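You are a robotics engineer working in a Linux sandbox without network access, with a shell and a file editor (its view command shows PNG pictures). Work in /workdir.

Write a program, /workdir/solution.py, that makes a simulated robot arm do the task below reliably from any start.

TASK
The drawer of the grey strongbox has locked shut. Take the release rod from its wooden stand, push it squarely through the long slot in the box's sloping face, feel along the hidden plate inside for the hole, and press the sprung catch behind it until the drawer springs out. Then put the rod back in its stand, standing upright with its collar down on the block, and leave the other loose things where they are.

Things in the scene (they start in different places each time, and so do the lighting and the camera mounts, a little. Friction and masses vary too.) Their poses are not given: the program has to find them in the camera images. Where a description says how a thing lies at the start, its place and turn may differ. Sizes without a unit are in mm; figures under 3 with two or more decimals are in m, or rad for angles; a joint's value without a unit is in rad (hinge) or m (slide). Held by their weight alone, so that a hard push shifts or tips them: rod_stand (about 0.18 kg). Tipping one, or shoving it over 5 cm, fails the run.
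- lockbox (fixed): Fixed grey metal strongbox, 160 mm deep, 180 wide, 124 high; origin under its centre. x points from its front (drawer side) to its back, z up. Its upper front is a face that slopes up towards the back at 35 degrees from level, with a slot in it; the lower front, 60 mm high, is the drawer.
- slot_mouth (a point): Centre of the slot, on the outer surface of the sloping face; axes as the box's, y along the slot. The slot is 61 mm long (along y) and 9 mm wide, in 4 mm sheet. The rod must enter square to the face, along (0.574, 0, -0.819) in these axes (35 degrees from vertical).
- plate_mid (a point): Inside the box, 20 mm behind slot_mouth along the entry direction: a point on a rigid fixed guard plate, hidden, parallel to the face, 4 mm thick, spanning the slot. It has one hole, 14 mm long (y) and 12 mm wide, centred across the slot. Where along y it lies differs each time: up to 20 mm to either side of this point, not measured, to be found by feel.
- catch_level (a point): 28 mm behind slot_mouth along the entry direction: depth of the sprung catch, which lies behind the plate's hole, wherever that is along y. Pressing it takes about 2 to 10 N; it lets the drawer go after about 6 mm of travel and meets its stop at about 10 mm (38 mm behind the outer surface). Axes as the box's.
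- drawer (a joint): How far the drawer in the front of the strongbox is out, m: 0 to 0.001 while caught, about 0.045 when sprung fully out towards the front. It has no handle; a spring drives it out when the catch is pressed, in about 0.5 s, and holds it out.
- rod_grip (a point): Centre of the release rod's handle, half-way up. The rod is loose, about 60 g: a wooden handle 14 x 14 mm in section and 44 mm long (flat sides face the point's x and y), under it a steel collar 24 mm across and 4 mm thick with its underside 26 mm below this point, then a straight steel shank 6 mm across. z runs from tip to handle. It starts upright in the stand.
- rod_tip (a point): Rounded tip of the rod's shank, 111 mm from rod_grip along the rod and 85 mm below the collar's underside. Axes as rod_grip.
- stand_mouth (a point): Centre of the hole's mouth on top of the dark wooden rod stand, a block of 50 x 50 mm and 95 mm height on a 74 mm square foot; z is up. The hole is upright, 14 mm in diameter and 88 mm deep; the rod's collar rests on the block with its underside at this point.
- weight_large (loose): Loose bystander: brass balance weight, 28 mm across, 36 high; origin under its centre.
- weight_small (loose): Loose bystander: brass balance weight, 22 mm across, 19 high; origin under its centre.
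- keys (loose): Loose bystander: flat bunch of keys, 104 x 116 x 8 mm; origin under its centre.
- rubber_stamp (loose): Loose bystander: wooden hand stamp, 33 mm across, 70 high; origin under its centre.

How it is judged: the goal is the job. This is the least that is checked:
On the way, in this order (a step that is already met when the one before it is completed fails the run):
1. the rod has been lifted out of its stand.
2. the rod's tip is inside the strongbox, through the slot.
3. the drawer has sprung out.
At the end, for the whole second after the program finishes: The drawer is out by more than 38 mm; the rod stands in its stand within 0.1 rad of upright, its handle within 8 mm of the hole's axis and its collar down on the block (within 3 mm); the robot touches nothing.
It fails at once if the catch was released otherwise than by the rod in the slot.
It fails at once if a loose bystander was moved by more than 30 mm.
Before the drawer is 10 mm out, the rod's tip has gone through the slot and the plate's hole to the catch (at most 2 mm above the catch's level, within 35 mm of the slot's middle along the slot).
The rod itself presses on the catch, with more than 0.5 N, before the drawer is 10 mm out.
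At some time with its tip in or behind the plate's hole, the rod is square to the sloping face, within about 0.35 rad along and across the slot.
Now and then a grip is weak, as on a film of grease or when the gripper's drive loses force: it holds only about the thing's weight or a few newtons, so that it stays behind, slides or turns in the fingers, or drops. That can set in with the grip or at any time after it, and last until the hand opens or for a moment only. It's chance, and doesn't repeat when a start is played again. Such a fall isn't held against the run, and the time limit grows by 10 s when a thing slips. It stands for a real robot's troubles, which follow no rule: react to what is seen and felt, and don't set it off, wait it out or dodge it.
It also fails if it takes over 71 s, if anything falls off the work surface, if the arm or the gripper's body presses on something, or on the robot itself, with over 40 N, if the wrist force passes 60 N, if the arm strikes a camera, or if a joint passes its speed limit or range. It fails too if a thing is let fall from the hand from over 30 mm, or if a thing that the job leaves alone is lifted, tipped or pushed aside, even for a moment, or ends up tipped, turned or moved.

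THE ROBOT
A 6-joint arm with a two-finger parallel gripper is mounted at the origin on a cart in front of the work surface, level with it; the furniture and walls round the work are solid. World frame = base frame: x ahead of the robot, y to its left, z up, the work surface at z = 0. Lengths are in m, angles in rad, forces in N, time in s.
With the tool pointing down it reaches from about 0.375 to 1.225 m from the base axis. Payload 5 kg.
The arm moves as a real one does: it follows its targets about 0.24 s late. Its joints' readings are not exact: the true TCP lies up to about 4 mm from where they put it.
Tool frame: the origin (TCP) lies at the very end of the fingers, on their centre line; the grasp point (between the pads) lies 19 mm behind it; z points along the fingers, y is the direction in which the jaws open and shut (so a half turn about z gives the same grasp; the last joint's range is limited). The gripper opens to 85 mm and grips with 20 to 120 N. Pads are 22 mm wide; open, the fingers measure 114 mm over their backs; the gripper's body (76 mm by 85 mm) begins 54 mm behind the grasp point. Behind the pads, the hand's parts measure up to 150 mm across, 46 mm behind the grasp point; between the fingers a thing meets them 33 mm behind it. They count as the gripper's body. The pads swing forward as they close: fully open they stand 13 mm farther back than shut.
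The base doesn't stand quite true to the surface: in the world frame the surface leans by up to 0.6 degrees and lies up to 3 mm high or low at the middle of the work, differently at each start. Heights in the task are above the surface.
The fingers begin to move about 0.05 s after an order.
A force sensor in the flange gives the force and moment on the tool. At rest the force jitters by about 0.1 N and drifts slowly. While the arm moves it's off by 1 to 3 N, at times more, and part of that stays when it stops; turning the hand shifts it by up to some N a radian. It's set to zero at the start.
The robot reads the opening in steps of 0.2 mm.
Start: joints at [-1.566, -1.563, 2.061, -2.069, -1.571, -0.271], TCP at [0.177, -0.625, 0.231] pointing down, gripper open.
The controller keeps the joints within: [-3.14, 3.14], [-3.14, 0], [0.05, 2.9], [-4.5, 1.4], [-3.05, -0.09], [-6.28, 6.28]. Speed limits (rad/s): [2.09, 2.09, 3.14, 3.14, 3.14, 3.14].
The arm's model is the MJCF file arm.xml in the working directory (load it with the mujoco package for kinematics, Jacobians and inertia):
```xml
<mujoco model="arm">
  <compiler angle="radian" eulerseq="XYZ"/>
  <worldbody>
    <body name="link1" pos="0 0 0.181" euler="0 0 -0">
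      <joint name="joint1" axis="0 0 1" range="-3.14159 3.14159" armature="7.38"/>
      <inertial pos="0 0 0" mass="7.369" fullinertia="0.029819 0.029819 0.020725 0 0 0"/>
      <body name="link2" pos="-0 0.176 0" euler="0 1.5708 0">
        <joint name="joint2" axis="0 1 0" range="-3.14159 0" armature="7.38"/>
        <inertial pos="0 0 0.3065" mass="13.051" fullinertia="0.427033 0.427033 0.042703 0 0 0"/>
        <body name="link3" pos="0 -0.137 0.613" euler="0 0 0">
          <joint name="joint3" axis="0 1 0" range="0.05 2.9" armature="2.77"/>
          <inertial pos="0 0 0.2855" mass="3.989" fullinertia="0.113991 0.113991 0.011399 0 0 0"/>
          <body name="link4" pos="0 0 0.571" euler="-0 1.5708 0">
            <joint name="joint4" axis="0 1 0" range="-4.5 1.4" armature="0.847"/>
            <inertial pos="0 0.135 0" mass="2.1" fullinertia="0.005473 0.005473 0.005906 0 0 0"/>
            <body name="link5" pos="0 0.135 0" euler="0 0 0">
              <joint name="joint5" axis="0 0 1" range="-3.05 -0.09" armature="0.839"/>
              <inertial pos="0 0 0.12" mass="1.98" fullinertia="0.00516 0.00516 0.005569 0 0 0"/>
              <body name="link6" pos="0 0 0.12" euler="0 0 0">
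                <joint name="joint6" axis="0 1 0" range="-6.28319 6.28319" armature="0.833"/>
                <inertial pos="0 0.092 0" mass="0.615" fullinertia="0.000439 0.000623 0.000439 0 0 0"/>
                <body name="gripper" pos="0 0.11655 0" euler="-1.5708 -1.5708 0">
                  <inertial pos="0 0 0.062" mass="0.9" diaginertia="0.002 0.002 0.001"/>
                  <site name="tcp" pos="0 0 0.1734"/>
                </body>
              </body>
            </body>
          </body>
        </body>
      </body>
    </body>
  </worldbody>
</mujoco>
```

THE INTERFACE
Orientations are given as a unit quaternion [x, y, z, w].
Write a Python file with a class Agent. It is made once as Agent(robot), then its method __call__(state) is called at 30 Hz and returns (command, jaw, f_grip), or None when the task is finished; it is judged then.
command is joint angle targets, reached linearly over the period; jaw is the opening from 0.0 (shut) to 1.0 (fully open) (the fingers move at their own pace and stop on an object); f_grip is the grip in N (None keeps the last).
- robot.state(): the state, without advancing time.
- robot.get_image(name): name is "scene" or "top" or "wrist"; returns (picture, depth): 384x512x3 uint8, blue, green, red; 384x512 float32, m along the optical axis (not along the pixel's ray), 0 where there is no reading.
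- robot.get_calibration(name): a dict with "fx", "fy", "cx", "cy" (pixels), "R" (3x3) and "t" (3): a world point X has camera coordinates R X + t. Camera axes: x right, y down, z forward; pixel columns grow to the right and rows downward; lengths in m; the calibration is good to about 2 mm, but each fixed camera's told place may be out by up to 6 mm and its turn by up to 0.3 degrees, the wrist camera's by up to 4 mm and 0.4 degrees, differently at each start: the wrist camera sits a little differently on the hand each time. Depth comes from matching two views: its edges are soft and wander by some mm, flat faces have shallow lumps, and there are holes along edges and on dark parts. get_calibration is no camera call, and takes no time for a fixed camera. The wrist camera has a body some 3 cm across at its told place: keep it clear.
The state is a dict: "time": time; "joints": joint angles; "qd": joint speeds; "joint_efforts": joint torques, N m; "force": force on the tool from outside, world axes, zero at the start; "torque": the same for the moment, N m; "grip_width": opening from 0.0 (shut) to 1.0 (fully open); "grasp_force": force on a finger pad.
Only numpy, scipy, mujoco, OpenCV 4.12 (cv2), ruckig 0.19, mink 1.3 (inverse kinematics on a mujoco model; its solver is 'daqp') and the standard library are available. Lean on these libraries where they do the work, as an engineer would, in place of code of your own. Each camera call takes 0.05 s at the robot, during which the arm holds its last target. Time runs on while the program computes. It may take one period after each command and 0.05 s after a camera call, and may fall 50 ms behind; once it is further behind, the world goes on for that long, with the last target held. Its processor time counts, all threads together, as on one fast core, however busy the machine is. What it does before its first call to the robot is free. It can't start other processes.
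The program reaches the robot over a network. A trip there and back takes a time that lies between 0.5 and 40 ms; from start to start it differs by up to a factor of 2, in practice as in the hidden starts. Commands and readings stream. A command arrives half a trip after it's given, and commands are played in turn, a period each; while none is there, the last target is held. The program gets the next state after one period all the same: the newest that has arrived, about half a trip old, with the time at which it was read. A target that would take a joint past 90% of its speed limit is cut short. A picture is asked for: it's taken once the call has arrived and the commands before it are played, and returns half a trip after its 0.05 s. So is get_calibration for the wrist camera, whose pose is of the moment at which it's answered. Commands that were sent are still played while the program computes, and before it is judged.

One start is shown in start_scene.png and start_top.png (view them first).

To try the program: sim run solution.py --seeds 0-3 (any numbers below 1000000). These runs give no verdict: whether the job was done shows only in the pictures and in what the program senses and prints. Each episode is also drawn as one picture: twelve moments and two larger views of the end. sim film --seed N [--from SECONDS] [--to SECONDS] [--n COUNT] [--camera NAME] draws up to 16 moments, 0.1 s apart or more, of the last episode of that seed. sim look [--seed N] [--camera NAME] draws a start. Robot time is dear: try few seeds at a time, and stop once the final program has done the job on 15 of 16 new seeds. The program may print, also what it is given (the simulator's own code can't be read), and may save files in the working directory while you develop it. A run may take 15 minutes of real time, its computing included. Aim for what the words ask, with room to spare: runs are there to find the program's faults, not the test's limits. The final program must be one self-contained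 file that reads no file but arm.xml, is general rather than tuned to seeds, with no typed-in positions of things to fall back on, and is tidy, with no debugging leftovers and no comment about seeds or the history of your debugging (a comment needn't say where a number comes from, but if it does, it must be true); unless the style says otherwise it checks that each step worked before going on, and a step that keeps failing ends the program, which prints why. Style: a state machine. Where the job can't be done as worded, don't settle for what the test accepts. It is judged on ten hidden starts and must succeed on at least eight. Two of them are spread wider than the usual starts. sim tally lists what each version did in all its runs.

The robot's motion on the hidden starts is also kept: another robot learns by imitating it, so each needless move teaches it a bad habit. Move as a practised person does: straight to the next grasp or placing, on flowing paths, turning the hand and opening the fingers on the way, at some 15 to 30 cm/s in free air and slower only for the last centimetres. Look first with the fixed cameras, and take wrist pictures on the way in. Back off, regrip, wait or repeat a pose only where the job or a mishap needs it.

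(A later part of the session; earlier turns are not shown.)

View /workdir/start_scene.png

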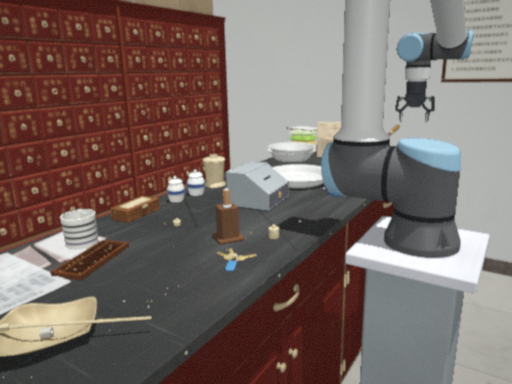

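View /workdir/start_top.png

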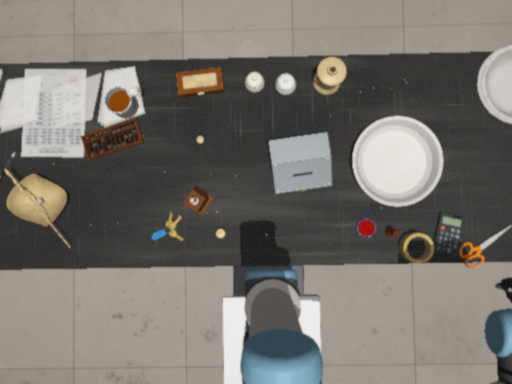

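```bash
cd /workdir; cat > solution.py <<'E'
"""Spring the strongbox's drawer with the release rod, then put the rod back in its stand.

A state machine; each state is a generator that yields once per period and returns the next state.

    survey > reach > grip > carry > aim > enter > feel > press > withdraw > bring_back > seat > release

A rod that has shifted a little in the fingers is measured again and used as it is. One that is
held badly goes back to the stand for a new grip. One that is lost is found by `search`.

A pose is a position and a rotation matrix. The frames of the rod (at its tip), the slot and the
stand's hole all have z pointing the way the rod goes in, like the hand's.
"""
from collections import Counter, deque, namedtuple

import cv2
import mink
import mujoco
import numpy as np
from ruckig import InputParameter, Ruckig, Trajectory
from scipy.spatial.transform import Rotation

DT = 1 / 30
CAMERA_TIME = 0.05
UP = np.array([0.0, 0.0, 1.0])

# Sizes of the things, m and rad.
SLOPE = np.radians(35)
BOX_HALF, BOX_HEIGHT, DRAWER_HEIGHT = (0.08, 0.09), 0.124, 0.06
SLOT_IN_BOX = np.array([-0.037, 0.0, 0.092])
SLOT_HALF, SHEET = (0.0045, 0.0305), 0.004
PLATE_DEPTH, RELEASE_DEPTH, STOP_DEPTH = 0.020, 0.034, 0.038
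STAND_HALF, FOOT_HALF, STAND_HEIGHT = 0.025, 0.037, 0.095
SHANK, COLLAR, HANDLE = 0.085, 0.004, 0.044
SHANK_RADIUS, COLLAR_RADIUS, HANDLE_HALF, CAP_RADIUS = 0.003, 0.012, 0.007, 0.005
TIP_TO_GRIP = SHANK + COLLAR + HANDLE / 2
JAW_RANGE, PAD_HALF = 0.085, 0.011

# How the job is done: m, m/s and N.
GRASP_DEPTH = 0.017         # fingertips beyond the middle of the handle
OPENING, NARROW_OPENING = 0.042, 0.030
STANDOFF = 0.028            # of the tip, before the slot or the stand's hole
SWEEP_START, SWEEP_END = -0.017, 0.023
FAST, NEAR, SLOW, CREEP = 0.30, 0.15, 0.016, 0.005
GRIP_FORCE, TOUCH_FORCE, FEEL_FORCE, PRESS_LIMIT, BUMP_FORCE = 60.0, 2.5, 5.0, 16.0, 15.0
MAX_VISITS = 6


class Failure(Exception):
    """The job cannot go on; the message says why."""


# ---------------------------------------------------------------- geometry and motion

class Pose(namedtuple("Pose", "p R")):
    def __matmul__(self, other):
        return Pose(self.p + self.R @ other.p, self.R @ other.R)

    def inverse(self):
        return Pose(-self.p @ self.R, self.R.T)

    def local(self, points):
        return (points - self.p) @ self.R

    def world(self, points):
        return np.asarray(points) @ self.R.T + self.p

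    def moved(self, x=0.0, y=0.0, z=0.0):
        """This pose shifted along its own axes."""
        return Pose(self.world([x, y, z]), self.R)

    def raised(self, height):
        return Pose(self.p + height * UP, self.R)

    @property
    def yaw(self):
        """Heading of a frame made by `pointing`, whatever its tilt."""
        return np.arctan2(self.R[0, 1], -self.R[1, 1])

    @property
    def tilt(self):
        return np.arccos(np.clip(-self.R[2, 2], -1, 1))


def rot(vector):
    return Rotation.from_rotvec(vector).as_matrix()


def pointing(yaw, tilt=0.0):
    """Rotation whose z points down, swung by `tilt` towards the heading `yaw`."""
    return rot(UP * yaw) @ rot([0, -tilt, 0]) @ np.diag([1.0, -1.0, -1.0])


def wrap(angle, period=2 * np.pi):
    return (angle + period / 2) % period - period / 2


class Kinematics:
    def __init__(self):
        model = mujoco.MjModel.from_xml_path("arm.xml")
        self.arm = mink.Configuration(model)
        self.task = mink.FrameTask("tcp", "site", position_cost=1.0, orientation_cost=0.3)
        self.limits = [mink.ConfigurationLimit(model)]

    def forward(self, joints):
        self.arm.update(joints)
        return Pose(self.arm.data.site_xpos[0].copy(), self.arm.data.site_xmat[0].reshape(3, 3).copy())

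    def inverse(self, pose, joints):
        """Joint angles for `pose`, starting from the nearby `joints`."""
        self.arm.update(joints)
        self.task.set_target(mink.SE3.from_rotation_and_translation(mink.SO3.from_matrix(pose.R), pose.p))
        for _ in range(2):
            step = mink.solve_ik(self.arm, [self.task], 1.0, "daqp", damping=1e-7, limits=self.limits)
            self.arm.integrate_inplace(step, 1.0)
        return self.arm.q.copy()


class Stroke:
    """One jerk-limited move from rest to rest, bent aside by the vector `bow` at half way."""

    def __init__(self, start, end, speed, bow):
        self.shift, self.bow = end.p - start.p, bow
        self.turn = Rotation.from_matrix(end.R @ start.R.T).as_rotvec()
        arc = np.hypot(np.linalg.norm(self.shift), 2.3 * np.linalg.norm(bow))
        length = max(arc, 0.2 * np.linalg.norm(self.turn), 1e-5)
        limits = InputParameter(1)
        limits.current_position, limits.target_position = [0.0], [1.0]
        limits.max_velocity, limits.max_acceleration, limits.max_jerk = [speed / length], [0.7 / length], [4.0 / length]
        self.profile = Trajectory(1)
        Ruckig(1).calculate(limits, self.profile)
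        self.time_left = self.profile.duration

    def advance(self, pose):
        self.time_left = max(self.time_left - DT, 0.0)
        s = self.profile.at_time(self.profile.duration - self.time_left)[0][0]
        return Pose(pose.p + s * self.shift + 4 * s * (1 - s) * self.bow, rot(s * self.turn) @ pose.R)


class Path:
    """The hand's target: a sum of strokes, so a stroke added early blends into the one before."""

    def __init__(self, pose):
        self.hold(pose)

    def hold(self, pose):
        self.origin = self.pose = self.goal = pose
        self.strokes = []

    def add(self, goal, speed, bow=0.0):
        self.strokes.append(Stroke(self.goal, goal, speed, bow))
        self.goal = goal

    @property
    def time_left(self):
        return max((stroke.time_left for stroke in self.strokes), default=0.0)

    def advance(self):
        self.pose = self.origin
        for stroke in self.strokes:
            self.pose = stroke.advance(self.pose)
        if self.time_left == 0:
            self.hold(self.goal)
        return self.pose


# ---------------------------------------------------------------- vision

class View:
    """A picture and its point cloud in the world."""

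    def __init__(self, picture, depth, calibration, camera):
        self.picture, self.depth, self.camera = picture.astype(np.float32), depth, camera
        self.focal = np.array([calibration["fx"], calibration["fy"]])
        self.centre = np.array([calibration["cx"], calibration["cy"]])
        self.valid = depth > 0
        rows, columns = np.nonzero(self.valid)
        z = depth[self.valid]
        self.points = camera.world(np.column_stack([(columns - self.centre[0]) / self.focal[0] * z,
                                                    (rows - self.centre[1]) / self.focal[1] * z, z]))
        self.brightness = self.picture[..., 1][self.valid]
        self.wooden = (self.picture[..., 2] > 1.3 * self.picture[..., 0] + 3)[self.valid]

    def pixels(self, points):
        local = self.camera.local(points)
        return (local[..., :2] / local[..., 2:] * self.focal + self.centre).astype(np.float32)

    def colours_at(self, points):
        return cv2.remap(self.picture, self.pixels(points), None, cv2.INTER_LINEAR, borderMode=cv2.BORDER_REPLICATE)


def within(points, half_sizes):
    x, y, z = np.abs(points).T
    return (x < half_sizes[0]) & (y < half_sizes[1]) & (z < half_sizes[2])


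def fit_plane(points, tolerances):
    """Frame on the z axis of the near-level plane that most of the points lie on."""
    if len(points) < 100:
        return None
    basis = np.column_stack([points[:, :2], np.ones(len(points))])
    plane = np.array([0.0, 0.0, np.median(points[:, 2])])
    for tolerance in tolerances:
        near = np.abs(basis @ plane - points[:, 2]) < tolerance
        plane = np.linalg.lstsq(basis[near], points[near, 2], rcond=None)[0]
    return Pose(plane[2] * UP, rot([plane[1], -plane[0], 0]))


def find_surface(view):
    return fit_plane(view.points[np.abs(view.points[:, 2]) < 0.03][::7], (0.02, 0.01, 0.005))


def find_box_and_stand(view, cell=0.004):
    """Rough frames of the slot and the stand's hole, by matching their shapes to a height map."""
    surface = find_surface(view)
    if surface is None:
        return None
    points = surface.local(view.points)
    low, high = np.percentile(points[np.abs(points[:, 2]) < 0.005, :2], (0.2, 99.8), axis=0) + [[-0.04], [0.04]]
    shape = np.ceil((high - low) / cell).astype(int)
    cells = np.round((points[:, :2] - low) / cell).astype(int)
    order = np.flatnonzero(((cells >= 0) & (cells < shape)).all(axis=1))
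    order = order[np.argsort(points[order, 2])]
    heights, wooden = np.full(shape, -1, np.float32), np.zeros(shape, np.float32)
    heights[tuple(cells[order].T)] = np.clip(points[order, 2], 0, 0.2)
    wooden[tuple(cells[order].T)] = view.wooden[order]
    heights = np.where(heights < 0, cv2.medianBlur(heights, 3), heights).clip(0)

    def match(template, allowed):
        margin = len(template) // 2
        misfit = cv2.matchTemplate(heights, template.astype(np.float32), cv2.TM_SQDIFF) / np.sum(template ** 2)
        misfit[~allowed[margin:-margin, margin:-margin]] = np.inf
        best = np.array(np.unravel_index(misfit.argmin(), misfit.shape))
        return misfit.min(), np.append(low + (best + margin) * cell, 0.0)

    brown = cv2.blur(wooden, (11, 11)) > 0.25
    u, v = np.mgrid[-33:34, -33:34] * cell
    boxes = []
    for yaw in np.radians(np.arange(-80, 81, 5)):
        x, y = np.cos(yaw) * u + np.sin(yaw) * v, np.cos(yaw) * v - np.sin(yaw) * u
        roof = np.minimum(DRAWER_HEIGHT + (x + BOX_HALF[0]) * np.tan(SLOPE), BOX_HEIGHT)
        boxes.append((*match(roof * (np.abs(x) < BOX_HALF[0]) * (np.abs(y) < BOX_HALF[1]), ~brown), yaw))
    box_misfit, box, yaw = min(boxes, key=lambda found: found[0])
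    stand_misfit, stand = match(STAND_HEIGHT * (np.hypot(u, v)[21:-21, 21:-21] < 1.12 * STAND_HALF), brown)
    if box_misfit > 0.3 or stand_misfit > 0.6:
        return None
    return Pose(box + rot(UP * yaw) @ SLOT_IN_BOX, pointing(yaw, SLOPE)), Pose(stand + STAND_HEIGHT * UP, pointing(yaw))


def circle(radius, z, count=24):
    """An outline: each row is a point and its outward normal."""
    angles = np.linspace(0, 2 * np.pi, count, endpoint=False)
    normals = np.column_stack([np.cos(angles), np.sin(angles), np.zeros(count)])
    return np.hstack([radius * normals + [0, 0, z], normals])


def rectangle(half_x, half_y, z, count):
    """An outline of `count` points a side, beginning with the side at -x."""
    steps = np.linspace(-0.8, 0.8, count)
    return np.array([[side * half_x, s * half_y, z, side, 0, 0] for side in (-1, 1) for s in steps]
                    + [[s * half_x, side * half_y, z, 0, side, 0] for side in (-1, 1) for s in steps])


LATTICE = np.mgrid[-3:4, -3:4, -3:4].reshape(3, -1).T / 3


def fit_outline(view, outline, pose, rounds):
    """Slide and turn an outline in its x-y plane onto the picture's edges.

    Each round searches a (distance, angle) to either side. Returns the pose and the contrast, 0 to 1.
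    """
    for distance, angle in rounds:
        positions = pose.world(LATTICE * [distance, distance, 0])
        rotations = pose.R @ rot(LATTICE * [0, 0, angle])
        gap = max(distance / 3, 0.0004) * outline[:, 3:]
        inner, outer = (view.colours_at((outline[:, :3] + side * gap) @ rotations.transpose(0, 2, 1) + positions[:, None])
                        for side in (-1, 1))
        step = np.abs(inner - outer).sum(axis=2)
        contrast = (step / (step + 100)).mean(axis=1)
        pose = Pose(positions[contrast.argmax()], rotations[contrast.argmax()])
    return pose, contrast.max()


def camera_offset(view, hand, opening):
    """How far across the hand the wrist camera misplaces things, from the pads' bright sides."""
    points = hand.local(view.points)
    sides = []
    for side in (-1, 1):
        near = within(points - [PAD_HALF, side * (opening / 2 + 0.004), -0.02], (0.008, 0.008, 0.012))
        if near.sum() < 50:
            return np.zeros(3)
        bright = view.brightness[near] > 0.8 * np.percentile(view.brightness[near], 90)
        sides.append(np.median(points[near][bright], axis=0))
    return np.clip((np.mean(sides, axis=0) - [PAD_HALF, 0, 0]) * [1, 1, 0], -0.005, 0.005)


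def find_stand(view, guess):
    """Frame of the stand's hole, square with the block."""
    top = view.points[view.wooden]
    top = top[within(top - guess.p, (0.055, 0.055, 0.015))]
    if len(top) < 300:
        return None
    top = top[np.abs(top[:, 2] - np.median(top[:, 2])) < 0.002]
    centre, _, angle = cv2.minAreaRect(top[:, :2].astype(np.float32))
    rough = Pose(np.append(centre, np.median(top[:, 2])), pointing(np.radians(angle)))
    pose, contrast = fit_outline(view, rectangle(STAND_HALF, STAND_HALF, 0, 10), rough, ((0.0045, 0.12), (0.0012, 0.04)))
    return pose if contrast > 0.1 else None


def find_standing_rod(view, stand):
    """Frame of the rod, square with its handle, if it stands in the stand with its collar down."""
    top = -COLLAR - HANDLE
    if within(stand.moved(z=top).local(view.points), (0.011, 0.011, 0.003)).sum() < 40:
        return None
    discs = np.vstack([circle(COLLAR_RADIUS, -COLLAR), circle(CAP_RADIUS, top)])
    squares = np.vstack([rectangle(HANDLE_HALF, HANDLE_HALF, z, 7) for z in (-COLLAR, top)])
    pose, _ = fit_outline(view, discs, stand, ((0.005, 0.0), (0.0015, 0.0)))
    pose, _ = fit_outline(view, squares, pose, ((0.0005, 0.68), (0.0003, 0.2)))
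    return pose.moved(z=SHANK)


def find_slot(view, guess):
    """Frame of the slot's mouth: the dark bar on the plane of the sloping face."""
    points = guess.local(view.points)
    plane = fit_plane(points[within(points, (0.033, 0.07, 0.02))][::3], (0.006, 0.002, 0.002))
    if plane is None:
        return None
    face, cell = guess @ plane, 0.001
    grid = face.world(np.mgrid[-30:31, -60:61, 0:1][..., 0].transpose(1, 2, 0) * cell)
    bars = cv2.blur(view.colours_at(grid).mean(axis=2), tuple(round(2 * half / cell) for half in SLOT_HALF[::-1]))
    darkest = grid[np.unravel_index(bars.argmin(), bars.shape)]
    outline = rectangle(*SLOT_HALF, 0, 12)
    outline[:12, 2] = SHEET  # the camera sees this wall of the slot, so the dark begins at its far edge
    pose, contrast = fit_outline(view, outline, Pose(darkest, face.R), ((0.003, 0.12), (0.001, 0.04), (0.0004, 0.013)))
    return pose if contrast > 0.2 else None


class RodProfile:
    """Finds the held rod by fitting its side view to the depth points midway between the pads."""
    CELL = 0.00025
    CORNER = np.array([-0.02, -0.035])

    def __init__(self):
        end = HANDLE / 2
        lines = ([(-CAP_RADIUS, -end), (HANDLE_HALF, -end), (HANDLE_HALF, end), (COLLAR_RADIUS, end), (COLLAR_RADIUS, end + COLLAR)],
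                 [(-HANDLE_HALF, end), (-COLLAR_RADIUS, end)],
                 [(SHANK_RADIUS, end + COLLAR), (SHANK_RADIUS, TIP_TO_GRIP - SHANK_RADIUS)])
        canvas = np.full((640, 200), 255, np.uint8)
        cv2.polylines(canvas, [np.round((line - self.CORNER) / self.CELL).astype(np.int32) for line in lines], False, 0)
        self.distances = cv2.distanceTransform(canvas, cv2.DIST_L2, cv2.DIST_MASK_PRECISE) * self.CELL
        # A hold is where the TCP lies from the handle's middle (across and along the rod), and the rod's pitch.
        self.holds = np.mgrid[-0.021:0.022:0.003, -0.021:0.025:0.003, -1.0:1.7:0.06].reshape(3, -1).T

    def agreement(self, points, holds, tolerance):
        across, along, pitch = holds.astype(np.float32).T[..., None]
        x, z = points.astype(np.float32).T
        u = (np.cos(pitch) * x - np.sin(pitch) * z + across - float(self.CORNER[0])) / self.CELL
        v = (np.sin(pitch) * x + np.cos(pitch) * z + along - float(self.CORNER[1])) / self.CELL
        distance = cv2.remap(self.distances, u, v, cv2.INTER_LINEAR, borderValue=1.0)
        return np.maximum(1 - (distance / tolerance) ** 2, 0).sum(axis=1)

    def find(self, view, hand):
        """The rod's frame in the hand's, or None."""
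        points = hand.local(view.points)
        points = points[within(points - [0, 0, 0.04], (0.12, 0.0015, 0.09))][:, ::2]
        _, first = np.unique(np.round(points / 0.0015) @ [1000, 1], return_index=True)
        points = points[first]
        if len(points) < 20:
            return None
        hold = self.holds[self.agreement(points[::2], self.holds, 0.004).argmax()]
        for distance, angle, tolerance in ((0.003, 0.07, 0.002), (0.001, 0.02, 0.0015), (0.0004, 0.006, 0.0015)):
            holds = hold + LATTICE * [distance, distance, angle]
            agreement = self.agreement(points, holds, tolerance)
            hold = holds[agreement.argmax()]
        if agreement.max() < 15:
            return None
        return Pose(np.zeros(3), rot([0, hold[2], 0])).moved(x=-hold[0], z=TIP_TO_GRIP - hold[1])


def drawer_travel(view, slot):
    """How far the drawer stands out from the box's front."""
    points = Pose(slot.p, rot(UP * slot.yaw)).local(view.points) + SLOT_IN_BOX
    ahead = points[within(points - [-BOX_HALF[0] - 0.03, 0, 0.05], (0.03, BOX_HALF[1], 0.01))]
    return -BOX_HALF[0] - np.percentile(ahead[:, 0], 3) if len(ahead) > 30 else 0.0


def find_stray_rod(view, stand):
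    """Frame of the rod wherever it lies or leans: a wooden piece with a thin straight shank on it."""
    near_stand = stand.local(view.points) - [0, 0, STAND_HEIGHT]
    on_stand = (within(near_stand, (STAND_HALF + 0.004, STAND_HALF + 0.004, STAND_HEIGHT + 0.003))
                | within(near_stand, (FOOT_HALF + 0.003, FOOT_HALF + 0.003, 0.012)))
    mask = np.zeros(view.depth.shape, np.uint8)
    mask[view.valid] = view.wooden & ~on_stand & (near_stand[:, 2] < -0.009)
    count, labels, stats, _ = cv2.connectedComponentsWithStats(cv2.medianBlur(mask, 3))
    labels = labels[view.valid]
    depth = cv2.medianBlur(view.depth, 3)
    ridges = cv2.morphologyEx(depth, cv2.MORPH_BLACKHAT, np.ones((21, 21), np.uint8))[view.valid] > 0.003
    thin = view.points[ridges & ~view.wooden]
    best, best_length = None, 0.025
    for label in range(1, count):
        handle = view.points[labels == label] if stats[label, cv2.CC_STAT_AREA] > 150 else ()
        if len(handle) < 100:
            continue
        middle = np.median(handle, axis=0)
        spread = np.linalg.norm(handle - middle, axis=1)
        if not 0.014 < np.percentile(spread, 90) < 0.034:
            continue
        sight = (middle - view.camera.p) / np.linalg.norm(middle - view.camera.p)
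        middle = middle + HANDLE_HALF * sight
        offsets = thin + 0.7 * SHANK_RADIUS * sight - middle
        ranges = np.linalg.norm(offsets, axis=1)
        offsets, ranges = (values[(ranges > 0.035) & (ranges < TIP_TO_GRIP)] for values in (offsets, ranges))
        for axis in (offsets / ranges[:, None])[::len(ranges) // 150 + 1]:
            on_line = np.linalg.norm(offsets - ranges[:, None] * axis, axis=1) < 0.004
            length = 0.004 * np.sum(np.bincount((ranges[on_line] / 0.004).astype(int)) >= 4)
            axis = offsets[on_line].sum(axis=0) / np.linalg.norm(offsets[on_line].sum(axis=0))
            if length <= best_length:
                continue
            along = (handle[spread < 0.04] - middle) @ axis
            ends = np.percentile(along, (2, 98))
            girth = np.percentile(np.linalg.norm(np.cross(handle - middle, axis), axis=1), 85)
            if ends[1] - ends[0] > 0.6 * HANDLE and girth < 0.013:
                rotation = pointing(np.arctan2(axis[1], axis[0]), np.arccos(-axis[2]))
                best, best_length = Pose(middle, rotation).moved(z=ends.mean() + TIP_TO_GRIP), length
    return best


def plan_stray_grasp(view, rod):
    """A hand pose on a lying or leaning rod's handle that is clear of everything else in view."""
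    local = rod.moved(z=-TIP_TO_GRIP).local(view.points)
    others = view.points[within(local, (0.2, 0.2, 0.2)) & ~within(local - [0, 0, 0.04], (0.016, 0.014, 0.075))][::2]
    # Centre and half sizes of the fingers, the linkage and body, and the camera.
    parts = (((0, 0, -0.02), (PAD_HALF + 0.001, NARROW_OPENING / 2 + 0.012, 0.0205)),
             ((0, 0, -0.06), (0.02, 0.058, 0.02)),
             ((0, 0, -0.11), (0.042, 0.07, 0.045)),
             ((0.082, -0.02, -0.142), (0.03, 0.03, 0.03)))
    for roll in (0.0, 0.3, -0.3, 0.55, -0.55):
        for tilt in (SLOPE, 0.3, 0.0):
            pitch = max(rod.tilt - tilt, 0.0)
            rotation = rod.R @ rot([0, 0, roll]) @ rot([0, -pitch, 0])
            for depth in np.arange(0.012, 0.0005, -0.0015):
                hand = Pose(rod.world([0, 0, -TIP_TO_GRIP]), rotation).moved(z=depth)
                points = hand.local(others)
                if sum(within(points - centre, half_sizes).sum() for centre, half_sizes in parts) < 4:
                    return hand
    return None


# ---------------------------------------------------------------- the state machine

class Agent:
    def __init__(self, robot):
        self.kinematics, self.profile = Kinematics(), RodProfile()
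        self.robot = robot
        self.forces = deque(maxlen=6)
        self.zero_force = np.zeros(3)
        self.sense(robot.state())
        self.joints = np.array(self.reading["joints"])
        self.path = Path(self.hand)
        self.jaw = JAW_RANGE
        self.lens = robot.get_calibration("wrist")
        self.mount = self.hand.inverse() @ self.camera_pose(self.lens)
        self.mount_checked = False
        self.slot = self.stand = None
        self.held = None            # the rod's frame in the hand's, while it is held
        self.along = SWEEP_START    # where along the slot the tip goes in
        self.sweep_direction = 1
        self.drawer_out = False
        self.visits = Counter()
        self.state = self.survey()

    def __call__(self, reading):
        self.sense(reading)
        try:
            if self.held is not None and self.width < HANDLE_HALF:
                print("The rod has slipped out of the fingers.")
                self.held = None
                self.path.hold(self.path.pose)
                self.switch(self.search())
            while self.state is not None:
                try:
                    next(self.state)
                except StopIteration as finished:
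                    self.switch(finished.value)
                else:
                    self.joints = self.kinematics.inverse(self.path.advance(), self.joints)
                    return self.joints, self.jaw / JAW_RANGE, GRIP_FORCE
        except Failure as failure:
            print(f"Giving up: {failure}.")
        return None

    def switch(self, state):
        self.state = state
        if state is not None:
            self.visits[state.__name__] += 1
            if self.visits[state.__name__] > MAX_VISITS:
                raise Failure(f"no progress after {MAX_VISITS} tries of the step '{state.__name__}'")

    # ------------------------------------------------------------ senses

    def sense(self, reading):
        self.reading = reading
        self.hand = self.kinematics.forward(reading["joints"])
        self.width = reading["grip_width"] * JAW_RANGE
        self.forces.append(np.array(reading["force"]))

    def tare(self):
        self.zero_force = np.mean(self.forces, axis=0)

    @property
    def force(self):
        return (self.forces[-1] + self.forces[-2]) / 2 - self.zero_force

    @property
    def push(self):
        """Force against the rod's tip, along the rod."""
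        return -self.force @ self.rod.R[:, 2]

    @property
    def rod(self):
        return self.hand @ self.held

    @property
    def tip_in_slot(self):
        return self.slot.local(self.rod.p)

    @property
    def grip_is_firm(self):
        return self.reading["grasp_force"] > GRIP_FORCE / 3

    @property
    def hold_is_workable(self):
        """Firm, about in line with the fingers, and with most of the handle between the pads."""
        return self.grip_is_firm and self.held.R[2, 2] > np.cos(0.2) and self.held.p[2] < TIP_TO_GRIP

    @staticmethod
    def camera_pose(calibration):
        return Pose(np.array(calibration["t"]), np.array(calibration["R"])).inverse()

    def look(self):
        """Take a wrist picture, which may be on the move, and measure the held rod in it."""
        before = self.robot.state()
        images = self.robot.get_image("wrist")
        after = self.robot.state()
        share = CAMERA_TIME / max(after["time"] - before["time"], CAMERA_TIME)
        hand = self.kinematics.forward(share * np.array(before["joints"]) + (1 - share) * np.array(after["joints"]))
        view = View(*images, self.lens, hand @ self.mount)
        if not self.mount_checked:
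            self.mount = Pose(self.mount.p - camera_offset(view, hand, self.width), self.mount.R)
            self.mount_checked = True
            view = View(*images, self.lens, hand @ self.mount)
        if self.held is not None:
            self.held = self.profile.find(view, hand) or self.held
        return view

    # ------------------------------------------------------------ moves

    def move_rod(self, pose, speed, bow=0.0):
        self.path.add(pose @ self.held.inverse(), speed, bow)

    def put_rod(self, pose):
        self.path.hold(pose @ self.held.inverse())

    def travel(self, lead=0.0):
        """Follow the path until `lead` seconds before its end."""
        while self.path.time_left > lead:
            yield

    def wait_for(self, condition, timeout):
        for _ in range(round(timeout / DT)):
            if condition():
                return True
            yield
        return False

    def arrive(self, tolerance):
        """Follow the path until the hand itself is at its end. On a bump, recoil and return False."""
        def bumped():
            return np.linalg.norm(self.force) > BUMP_FORCE

        def there():
            return self.path.time_left == 0 and np.linalg.norm(self.hand.p - self.path.goal.p) < tolerance

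        self.tare()
        yield from self.wait_for(lambda: bumped() or there(), self.path.time_left + 1.0)
        if not bumped():
            return True
        print("The hand met something on its way.")
        yield from self.recoil()
        return False

    def recoil(self):
        """Give way to an unexpected contact at once."""
        self.path.hold(Pose(self.hand.p + 0.005 * self.force / np.linalg.norm(self.force), self.hand.R))
        yield from self.wait_for(lambda: np.linalg.norm(self.force) < TOUCH_FORCE, 0.5)

    def open_hand(self, opening):
        self.held, self.jaw = None, opening
        if not (yield from self.wait_for(lambda: self.width > opening - 0.008, 2.0)):
            raise Failure("the fingers do not open")

    def swing(self, goal):
        """Head for a pose that may be far round, turning the way that keeps the wrist unwound."""
        start = self.path.goal
        if abs(goal.yaw - start.yaw) > 2.4:
            self.path.add(Pose((start.p + goal.p) / 2, pointing((start.yaw + goal.yaw) / 2)), FAST)
            yield from self.travel(0.6)
        self.path.add(goal, FAST, 0.03 * UP)

    # ------------------------------------------------------------ states

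    def survey(self):
        """Find the box and the stand with the top camera."""
        calibration = self.robot.get_calibration("top")
        found = find_box_and_stand(View(*self.robot.get_image("top"), calibration, self.camera_pose(calibration)))
        if found is None:
            print("The top camera does not show both the box and the stand.")
            yield
            return self.survey()
        self.slot, self.stand = found
        return self.reach()

    def reach(self):
        """Sweep round the base to above the stand, and look at the rod on the way in."""
        hover = Pose(self.stand.p + (COLLAR + HANDLE + 0.04) * UP, pointing(self.slot.yaw))
        start, end = self.path.goal.p[:2], hover.p[:2]
        middle = (start + end) / 2
        outward = middle * ((np.linalg.norm(start) + np.linalg.norm(end)) / 2 / np.linalg.norm(middle) - 1)
        self.path.add(hover, FAST, np.append(0.5 * outward, 0.06 * np.linalg.norm(end - start)))
        self.jaw = OPENING
        yield from self.travel(0.15)
        view = self.look()
        stand = find_stand(view, self.stand)
        rod = stand and find_standing_rod(view, stand)
        if rod is None:
            print("The rod is not seen in the stand.")
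            return self.search()
        self.stand = stand
        return self.grip(rod, self.upright_grasp(rod))

    def upright_grasp(self, rod):
        """On the pair of the handle's flats that leaves the least turn to the slot."""
        yaw = self.slot.yaw + wrap(rod.yaw - self.slot.yaw, np.pi / 2)
        return Pose(rod.p, pointing(yaw)).moved(z=GRASP_DEPTH - TIP_TO_GRIP)

    def grip(self, rod, grasp):
        """Come in along the fingers and close on the handle."""
        offset = grasp.local(self.path.goal.p)
        self.path.add(grasp.moved(z=offset[2]), FAST)
        if np.hypot(*offset[:2]) > 0.015:
            yield from self.travel(0.4)
        self.path.add(grasp, NEAR)
        if not (yield from self.arrive(0.002)):
            return self.search()
        self.jaw = 0.0
        firm = yield from self.wait_for(lambda: self.grip_is_firm, 0.8)
        if not firm or not 1.6 * HANDLE_HALF < self.width < 3 * HANDLE_HALF:
            print("The fingers have no firm hold of the handle.")
            return self.search()
        axis = rod.R[:, 2] @ grasp.R
        self.held = Pose(grasp.local(rod.p), rot([0, np.arctan2(axis[0], axis[2]), 0]))
        return self.lift() if rod.tilt < 0.1 else self.lift_stray()

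    def lift(self):
        """Draw the rod straight up out of the stand."""
        start = self.path.goal
        self.path.add(start.raised(SHANK + 0.06), FAST)
        while self.path.pose.p[2] < start.p[2] + SHANK + 0.03:
            if not self.grip_is_firm:
                print("The grip has gone weak over the stand.")
                self.path.hold(self.hand)
                yield from self.arrive(0.001)
                return self.seat()
            yield
        return self.bring_back() if self.drawer_out else self.carry()

    def carry(self):
        """Take the rod to the slot, tilting it square to the face on the way."""
        self.move_rod(self.slot.moved(y=self.along, z=-STANDOFF), FAST, -0.04 * self.slot.R[:, 2])
        yield from self.travel(0.4)
        return self.aim()

    def aim(self):
        """Close in on the slot, measuring it and the rod in the same pictures."""
        for _ in range(4):
            slot = find_slot(self.look(), self.slot)
            if not self.hold_is_workable:
                print("The rod is held badly; taking it back for a new grip.")
                self.path.hold(self.path.pose)
                return self.bring_back()
            if slot is not None:
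                self.slot = slot
                ready = slot.moved(y=self.along, z=-0.006)
                if within(ready.local((self.path.pose @ self.held).p), (0.0025, 0.004, 0.003)):
                    return self.enter()
                self.move_rod(ready, NEAR)
            yield from self.arrive(0.003)
        raise Failure("the rod cannot be lined up with the slot")

    def enter(self):
        """Push the rod through the slot until it touches the plate or passes through the hole."""
        depth = self.slot.local((self.path.pose @ self.held).p)[2]
        self.tare()
        while self.tip_in_slot[2] < PLATE_DEPTH + 0.002:
            reached = self.tip_in_slot[2]
            if reached > PLATE_DEPTH - 0.004 and self.push > TOUCH_FORCE:
                return self.feel()
            if np.linalg.norm(self.force) > FEEL_FORCE:
                print("The rod has caught in the slot's mouth.")
                yield from self.recoil()
                return self.withdraw()
            if PLATE_DEPTH - 0.008 < reached < PLATE_DEPTH - 0.006:
                self.tare()
            depth += (SLOW if depth < PLATE_DEPTH - 0.0015 else CREEP) * DT
            self.put_rod(self.slot.moved(y=self.along, z=depth))
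            yield
        return self.press()

    def feel(self):
        """Slide the tip along the plate under a light push until the plate is gone from under it."""
        _, along, depth = self.tip_in_slot
        loaded, free = False, 0
        while free < 3:
            if along * self.sweep_direction > SWEEP_END:
                print("No hole was felt on this sweep.")
                self.sweep_direction *= -1
                return self.feel()
            if np.linalg.norm(self.force) > 2 * BUMP_FORCE:
                print("The rod has jammed on the plate.")
                yield from self.recoil()
                return self.withdraw()
            along += self.sweep_direction * SLOW * DT
            depth += 0.00018 * (FEEL_FORCE - self.push) * DT
            self.put_rod(self.slot.moved(y=along, z=depth))
            yield
            free = free + 1 if self.push < 0.35 * FEEL_FORCE else 0
        # The rounded tip is by now well over the hole's edge; the middle is a little farther on.
        self.along = np.clip(self.tip_in_slot[1] + self.sweep_direction * 0.0045, -SWEEP_END, SWEEP_END)
        return self.press()

    def press(self):
        """Go through the hole and press the catch nearly to its stop."""
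        self.move_rod(self.slot.moved(y=self.along, z=STOP_DEPTH - 0.0005), SLOW)

        def blocked():
            before_catch = self.tip_in_slot[2] < PLATE_DEPTH + 0.006
            return self.push > (FEEL_FORCE if before_catch else PRESS_LIMIT)

        yield from self.wait_for(lambda: blocked() or self.tip_in_slot[2] > STOP_DEPTH - 0.0015, self.path.time_left + 0.6)
        self.path.hold(self.hand.moved(z=-0.001) if blocked() else self.path.pose)
        pressed_at = self.hand
        self.look()
        if self.slot.local((pressed_at @ self.held).p)[2] > RELEASE_DEPTH:
            return self.withdraw()
        print("The tip has stopped short of releasing the catch.")
        if self.tip_in_slot[2] > PLATE_DEPTH + 0.004:
            return self.press()
        yield from self.touch(self.slot.moved(y=self.along), PLATE_DEPTH + 0.004)
        return self.feel()

    def touch(self, frame, limit):
        """Creep along the frame's z until the rod bears on something; False if the tip gets to `limit` first."""
        depth = frame.local((self.path.pose @ self.held).p)[2]
        while self.push < TOUCH_FORCE:
            if depth > limit:
                return False
            depth += CREEP * DT
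            self.put_rod(frame.moved(z=depth))
            yield
        return True

    def withdraw(self):
        """Draw the rod out of the slot and see whether the drawer has sprung."""
        _, along, depth = self.tip_in_slot
        if not self.grip_is_firm and depth > PLATE_DEPTH + 0.004:
            print("The grip is too weak to draw the rod out; gripping anew while the box holds it.")
            return self.search()
        self.move_rod(self.slot.moved(y=along, z=-STANDOFF), NEAR)
        yield from self.travel(0.05)
        self.drawer_out = drawer_travel(self.look(), self.slot) > 0.025
        if self.drawer_out:
            return self.bring_back()
        print("The drawer is still shut.")
        yield from self.arrive(0.003)
        return self.aim()

    def bring_back(self):
        """Take the rod to above the stand, turning it upright on the way."""
        yaw = self.slot.yaw
        if self.held.R[0, 2] > 0.5:
            # The hand must lean far over to stand a rod held crosswise: lean it away from the box.
            away = self.stand.p - self.slot.p
            yaw = np.arctan2(away[1], away[0])
        hover = Pose(self.stand.p + (STANDOFF + 0.01) * UP, pointing(yaw))
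        yield from self.swing(hover @ self.held.inverse())
        yield from self.travel(0.12)
        return self.seat()

    def seat(self):
        """Lower the rod into the stand's hole until the collar bears on the block."""
        expected = self.held
        stand = find_stand(self.look(), self.stand)
        inside = self.rod.p[2] < self.stand.p[2] - 0.01
        if not inside:
            self.stand = stand or self.stand
        hole = Pose(self.stand.p, pointing(self.path.goal.yaw))
        if not inside:
            if stand is None or np.linalg.norm(self.held.p - expected.p) > 0.004:
                print("The stand or the rod is not where it was expected; lining up again.")
                self.move_rod(hole.moved(z=-STANDOFF), NEAR)
                yield from self.arrive(0.002)
                return self.seat()
            self.move_rod(hole.moved(z=-0.006), NEAR)
            yield from self.travel(0.12)
            self.move_rod(hole.moved(z=0.012), 2 * SLOW)
            self.tare()
            if (yield from self.wait_for(lambda: self.push > FEEL_FORCE, self.path.time_left - 0.15)):
                print("The tip has missed the stand's hole.")
                yield from self.recoil()
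                self.path.add(self.path.goal.raised(STANDOFF), NEAR)
                yield from self.arrive(0.002)
                return self.seat()
        self.move_rod(hole.moved(z=SHANK - 0.002), NEAR)
        if (yield from self.arrive(0.004)):
            self.tare()
        yield from self.touch(hole, SHANK + 0.004)
        self.path.hold(self.hand)
        return self.release()

    def release(self):
        """Let go, back off and check that the rod stands in the stand."""
        yield from self.open_hand(OPENING)
        self.path.add(self.path.goal.raised(0.075), FAST)
        yield from self.arrive(0.006)
        rod = find_standing_rod(self.look(), self.stand)
        if rod is None:
            print("The rod is not standing in the stand.")
            return self.search()
        if not self.drawer_out:
            return self.grip(rod, self.upright_grasp(rod))
        print("Done: the drawer is out and the rod is back in its stand.")
        return None

    def search(self):
        """Open the hand and look for the rod: from here first, then from higher up."""
        yield from self.open_hand(OPENING)
        here, yaw = self.hand.p, self.slot.yaw
        between = (self.stand.p + self.slot.p) / 2
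        lookouts = [here, self.stand.p, between - [0.1, 0, 0], self.slot.world([-0.08, 0.1, 0]), between + [0.1, 0, 0]]
        for lookout in [None] + lookouts:
            if lookout is not None:
                if self.path.goal.p[2] < 0.18:
                    self.path.add(self.path.goal.moved(z=-0.06), FAST)
                    yield from self.travel(0.3)
                yield from self.swing(Pose(np.append(lookout[:2] - [0.03, 0], 0.28), pointing(yaw)))
            yield from self.arrive(0.002)
            view = self.look()
            rod = find_standing_rod(view, self.stand)
            if rod is not None:
                return self.grip(rod, self.upright_grasp(rod)) if lookout is None else self.reach()
            rod = find_stray_rod(view, self.stand)
            if rod is not None:
                return self.approach_stray(rod, view)
        raise Failure("the rod is nowhere to be seen")

    def approach_stray(self, rod, view):
        """Come close to a rod that has fallen or stayed in the slot, and measure it again there."""
        for _ in range(4):
            grasp = plan_stray_grasp(view, rod)
            if grasp is not None and np.linalg.norm(grasp.p - self.hand.p) > 0.05:
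                hover = grasp.moved(z=-0.06)
                if np.linalg.norm(hover.p - self.hand.p) > 0.08:
                    yield from self.swing(hover.raised(max(BOX_HEIGHT + 0.05 - hover.p[2], 0.0)))
                    yield from self.travel(0.5)
                self.path.add(hover, FAST)
            yield from self.arrive(0.002)
            view, previous = self.look(), rod
            rod = find_stray_rod(view, self.stand)
            if rod is None:
                return self.search()
            grasp = plan_stray_grasp(view, rod)
            if grasp is not None and np.linalg.norm(rod.p - previous.p) < 0.012:
                self.jaw = NARROW_OPENING
                return self.grip(rod, grasp)
        raise Failure("the rod lies where the fingers cannot get at it")

    def lift_stray(self):
        """Draw a leaning rod out along itself, or raise a lying one clear of everything."""
        if self.rod.tilt < 1.25:
            self.move_rod(self.rod.moved(z=-0.065), NEAR)
            yield from self.travel(0.2)
        self.path.add(self.path.goal.raised(max(BOX_HEIGHT + 0.1 - self.path.goal.p[2], 0.0)), FAST)
        yield from self.travel(0.1)
        self.drawer_out |= drawer_travel(self.look(), self.slot) > 0.025
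        return self.bring_back()
E
sed -i 's/loaded, free = False, 0/free = 0/' solution.py
cat > devtail.py <<'E'

import pickle, time as _t
_A=Agent
for _n in 'find_stand find_standing_rod find_slot find_stray_rod plan_stray_grasp drawer_travel camera_offset'.split():
    def _w(f,n):
        def g(*a):
            t=_t.process_time();r=f(*a)
            print('     ',n,(np.round(r.p*1e3,1),round(np.degrees(r.yaw),1),round(np.degrees(r.tilt),1)) if isinstance(r,Pose) else r if r is None else np.round(r*1e3,1));return r
        return g
    globals()[_n]=_w(globals()[_n],_n)
np.set_printoptions(suppress=True,legacy='1.25')
class Agent(_A):
    def __init__(s,r):
        super().__init__(r);s.log=[];s.pics=[];s.key='%.5f'%abs(r.get_calibration('top')['t'][0]);print('key',s.key);s.t0=0;s.weak=False
        s.rng=np.random.default_rng(int(float(s.key)*1e5));s.inj=INJECT(s.rng) if INJECT else None;s.left=0
    def switch(s,st):
        print('%.2f'%s.reading['time'],st and st.__name__,np.round(s.tip_in_slot*1e3,1) if s.held and st and st.__name__ in('feel','press','withdraw') else '');s.t0=s.reading['time'];super().switch(st)
    def look(s):
        v=super().look();s.pics.append((v.picture.astype('u1'),v.depth,s.lens,tuple(v.camera),tuple(s.mount),s.reading['time'],tuple(s.stand),tuple(s.slot)))
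        if s.held:print('      held',np.round(s.held.p*1e3,1),round(np.degrees(np.arctan2(s.held.R[0,2],s.held.R[2,2])),1))
        return v
    def __call__(s,st):
        r=super().__call__(st)
        w=bool(s.held) and not s.grip_is_firm
        if w!=s.weak:print('%.2f'%st['time'],'WEAK' if w else 'weak ends',round(st['grasp_force'],1));s.weak=w
        s.log.append((st,tuple(s.hand),tuple(s.path.pose),s.state and s.state.__name__,s.push if s.held else 0,s.tip_in_slot if s.held else None))
        if r is None:pickle.dump((s.log,s.pics),open('data/r_%s.pkl'%s.key,'wb'));return r
        if s.inj and s.state.__name__==s.inj[0] and st['time']-s.t0>=s.inj[1]:
            print('INJECT',s.inj);s.left,s.gap=s.inj[2:];s.inj=None
        if s.left>0 and s.jaw==0:s.left-=1;return r[0],s.gap/85,r[2]
        s.left=0
        return r
E
cat > mk.sh <<'E'
(cat solution.py; echo "INJECT=${1:-None}"; cat devtail.py) > dev.py
E
sh mk.sh; sim run dev.py --seeds 0-3
```

```text
seed 0: ran (21.35 s, 0.16 s of it while the program computed)
  peaks (forces smoothed over 0.04 s; joint_speed as a share of its limit): {'wrist_N': 7.6, 'joint_speed': 0.39}
  printed:
    key 0.04864
    0.02 reach 
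          camera_offset [-1.4  1.  -0. ]
          find_stand (array([580.9, 334.8, 100.2]), 21.5, 0.0)
          find_standing_rod (array([580.2, 334.1,  15.2]), 30.7, 0.0)
    4.33 grip 
    5.88 lift 
    6.62 carry 
    8.32 aim 
          held [-2.   0.  92.8] -0.8
          find_slot (array([ 600. , -131.3,   94.3]), -16.8, 35.2)
          held [-1.9  0.  93.5] -0.8
          find_slot (array([ 599.2, -131.7,   94.5]), -16.8, 35.0)
    9.20 enter 
    11.75 press [ -0.1 -17.   22.1]
          held [-1.7  0.  93.5] -0.7
    12.95 withdraw [  0.3 -17.   36.5]
          held [-1.7  0.  93.7] -0.7
          drawer_travel 39.7
    13.84 bring_back 
    15.89 seat 
          held [-1.8  0.  93.5] -0.7
          find_stand (array([581.1, 335. , 100.1]), 21.7, 0.0)
    18.68 release 
          find_standing_rod (array([581. , 335.3,  15.1]), -17.2, 0.0)
    Done: the drawer is out and the rod is back in its stand.
    19.94 None 
seed 1: ran (24.97 s, 0.31 s of it while the program computed)
  peaks (forces smoothed over 0.04 s; joint_speed as a share of its limit): {'wrist_N': 47.13, 'joint_speed': 0.64}
  printed:
    key 0.04141
    0.01 reach 
          camera_offset [-0.9 -3.  -0. ]
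          find_stand (array([423.4, 412.7,  95.6]), 17.3, 0.0)
          find_standing_rod (array([423.6, 412.9,  10.6]), 4.4, 0.0)
    4.45 grip 
    5.98 lift 
    The grip has gone weak over the stand.
    6.25 seat 
          held [-0.3  0.  93.7] -0.1
          find_stand (array([434.3, 416.5,  95.7]), 16.9, 0.0)
    6.25 WEAK 7.6
    7.84 release 
    7.84 weak ends 2.4
          find_standing_rod (array([422. , 412.4,  10.6]), 4.4, 0.0)
    9.07 grip 
    10.57 lift 
    11.31 carry 
    12.81 aim 
          held [ 0.2  0.  93.7] -0.6
          find_slot (array([491.5,  38.9,  92.4]), 15.0, 34.8)
          held [ 0.1  0.  93.5] -0.6
          find_slot (array([490.2,  40.3,  92.8]), 15.1, 34.4)
    13.68 enter 
    15.83 feel [  0. -17.  20.]
    16.40 press [ -0.  -11.8  19.7]
          held [ 0.5  0.  93.5] -0.3
    The tip has stopped short of releasing the catch.
    16.67 feel [ 0.6 -8.6 20.1]
    The rod has jammed on the plate.
    16.98 withdraw [ 0.7 -8.1 19.9]
          held [-0.2  0.  93.7] -0.8
          drawer_travel 35.5
    17.64 bring_back 
    19.56 seat 
          held [ 0.1  0.  93.5] -0.6
          find_stand (array([423.4, 413.1,  95.6]), 17.0, 0.0)
    22.29 release 
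          find_standing_rod (array([423.2, 412.9,  10.6]), 13.2, 0.0)
    Done: the drawer is out and the rod is back in its stand.
    23.52 None 
seed 2: ran (21.1 s, 0.15 s of it while the program computed)
  peaks (forces smoothed over 0.04 s; joint_speed as a share of its limit): {'wrist_N': 11.69, 'joint_speed': 0.35}
  printed:
    key 0.05275
    0.02 reach 
          camera_offset [-2.2  0.3 -0. ]
          find_stand (array([560.8, 318.5,  95.5]), 3.9, 0.0)
          find_standing_rod (array([560.3, 318.4,  10.5]), -3.7, 0.0)
    4.22 grip 
    5.80 lift 
    6.53 carry 
    8.10 aim 
          held [ 0.7  0.  93.5] 0.3
          find_slot (array([ 595.9, -110. ,   90.8]), -14.7, 35.5)
          held [ 0.3  0.  93.3] 0.1
          find_slot (array([ 595.8, -106.2,   90.6]), -14.7, 35.2)
    8.98 enter 
    11.19 feel [ -0.  -17.   20.1]
    11.56 press [ -0.1 -14.9  20.2]
          held [ 0.9  0.  92.5] 0.5
    12.99 withdraw [  0.7 -10.4  35.8]
          held [ 0.   0.  92.3] -0.1
          drawer_travel 42.6
    13.88 bring_back 
    15.82 seat 
          held [-0.4  0.  92.5] -0.3
          find_stand (array([561.1, 318.1,  95.8]), 3.9, 0.0)
    18.48 release 
          find_standing_rod (array([561.4, 317.2,  10.8]), -12.9, 0.0)
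    Done: the drawer is out and the rod is back in its stand.
    19.71 None 
seed 3: ran (20.37 s, 0.12 s of it while the program computed)
  peaks (forces smoothed over 0.04 s; joint_speed as a share of its limit): {'wrist_N': 42.58, 'joint_speed': 0.55}
  printed:
    key 0.04306
    0.01 reach 
          camera_offset [ 1.3 -0.2 -0. ]
          find_stand (array([512.4, 350.6,  96.2]), 82.8, 0.0)
          find_standing_rod (array([511.8, 350.5,  11.2]), 92.0, 0.0)
    4.22 grip 
    5.76 lift 
    6.49 carry 
    8.09 aim 
          held [ 0.4  0.  94. ] 0.4
          find_slot (array([508.3, -49.9,  92.4]), 2.4, 35.7)
          held [ 0.   0.  93.9] 0.3
          find_slot (array([507.6, -50.9,  92.1]), 2.4, 35.5)
    8.89 enter 
    11.12 feel [  0.  -17.   20.1]
    11.72 press [ -0.  -11.4  19.9]
          held [-1.   0.  93.9] -0.3
    The tip has stopped short of releasing the catch.
    11.98 feel [-0.8 -8.1 20.3]
    The rod has jammed on the plate.
    12.28 withdraw [-0.2 -7.4 20. ]
          held [-0.8  0.  93.9] -0.3
          drawer_travel 34.2
    12.95 bring_back 
    14.89 seat 
          held [-0.6  0.  94. ] -0.2
          find_stand (array([511.9, 350.4,  96.3]), 82.6, 0.0)
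    17.76 release 
          find_standing_rod (array([512.2, 350.3,  11.3]), 91.8, 0.0)
    Done: the drawer is out and the rod is back in its stand.
    18.99 None 
seed 0 drawn, picture: /workdir/pics/film_23_0.png
seed 1 drawn, picture: /workdir/pics/film_23_1.png
seed 2 drawn, picture: /workdir/pics/film_23_2.png
seed 3 drawn, picture: /workdir/pics/film_23_3.png
4 run
```

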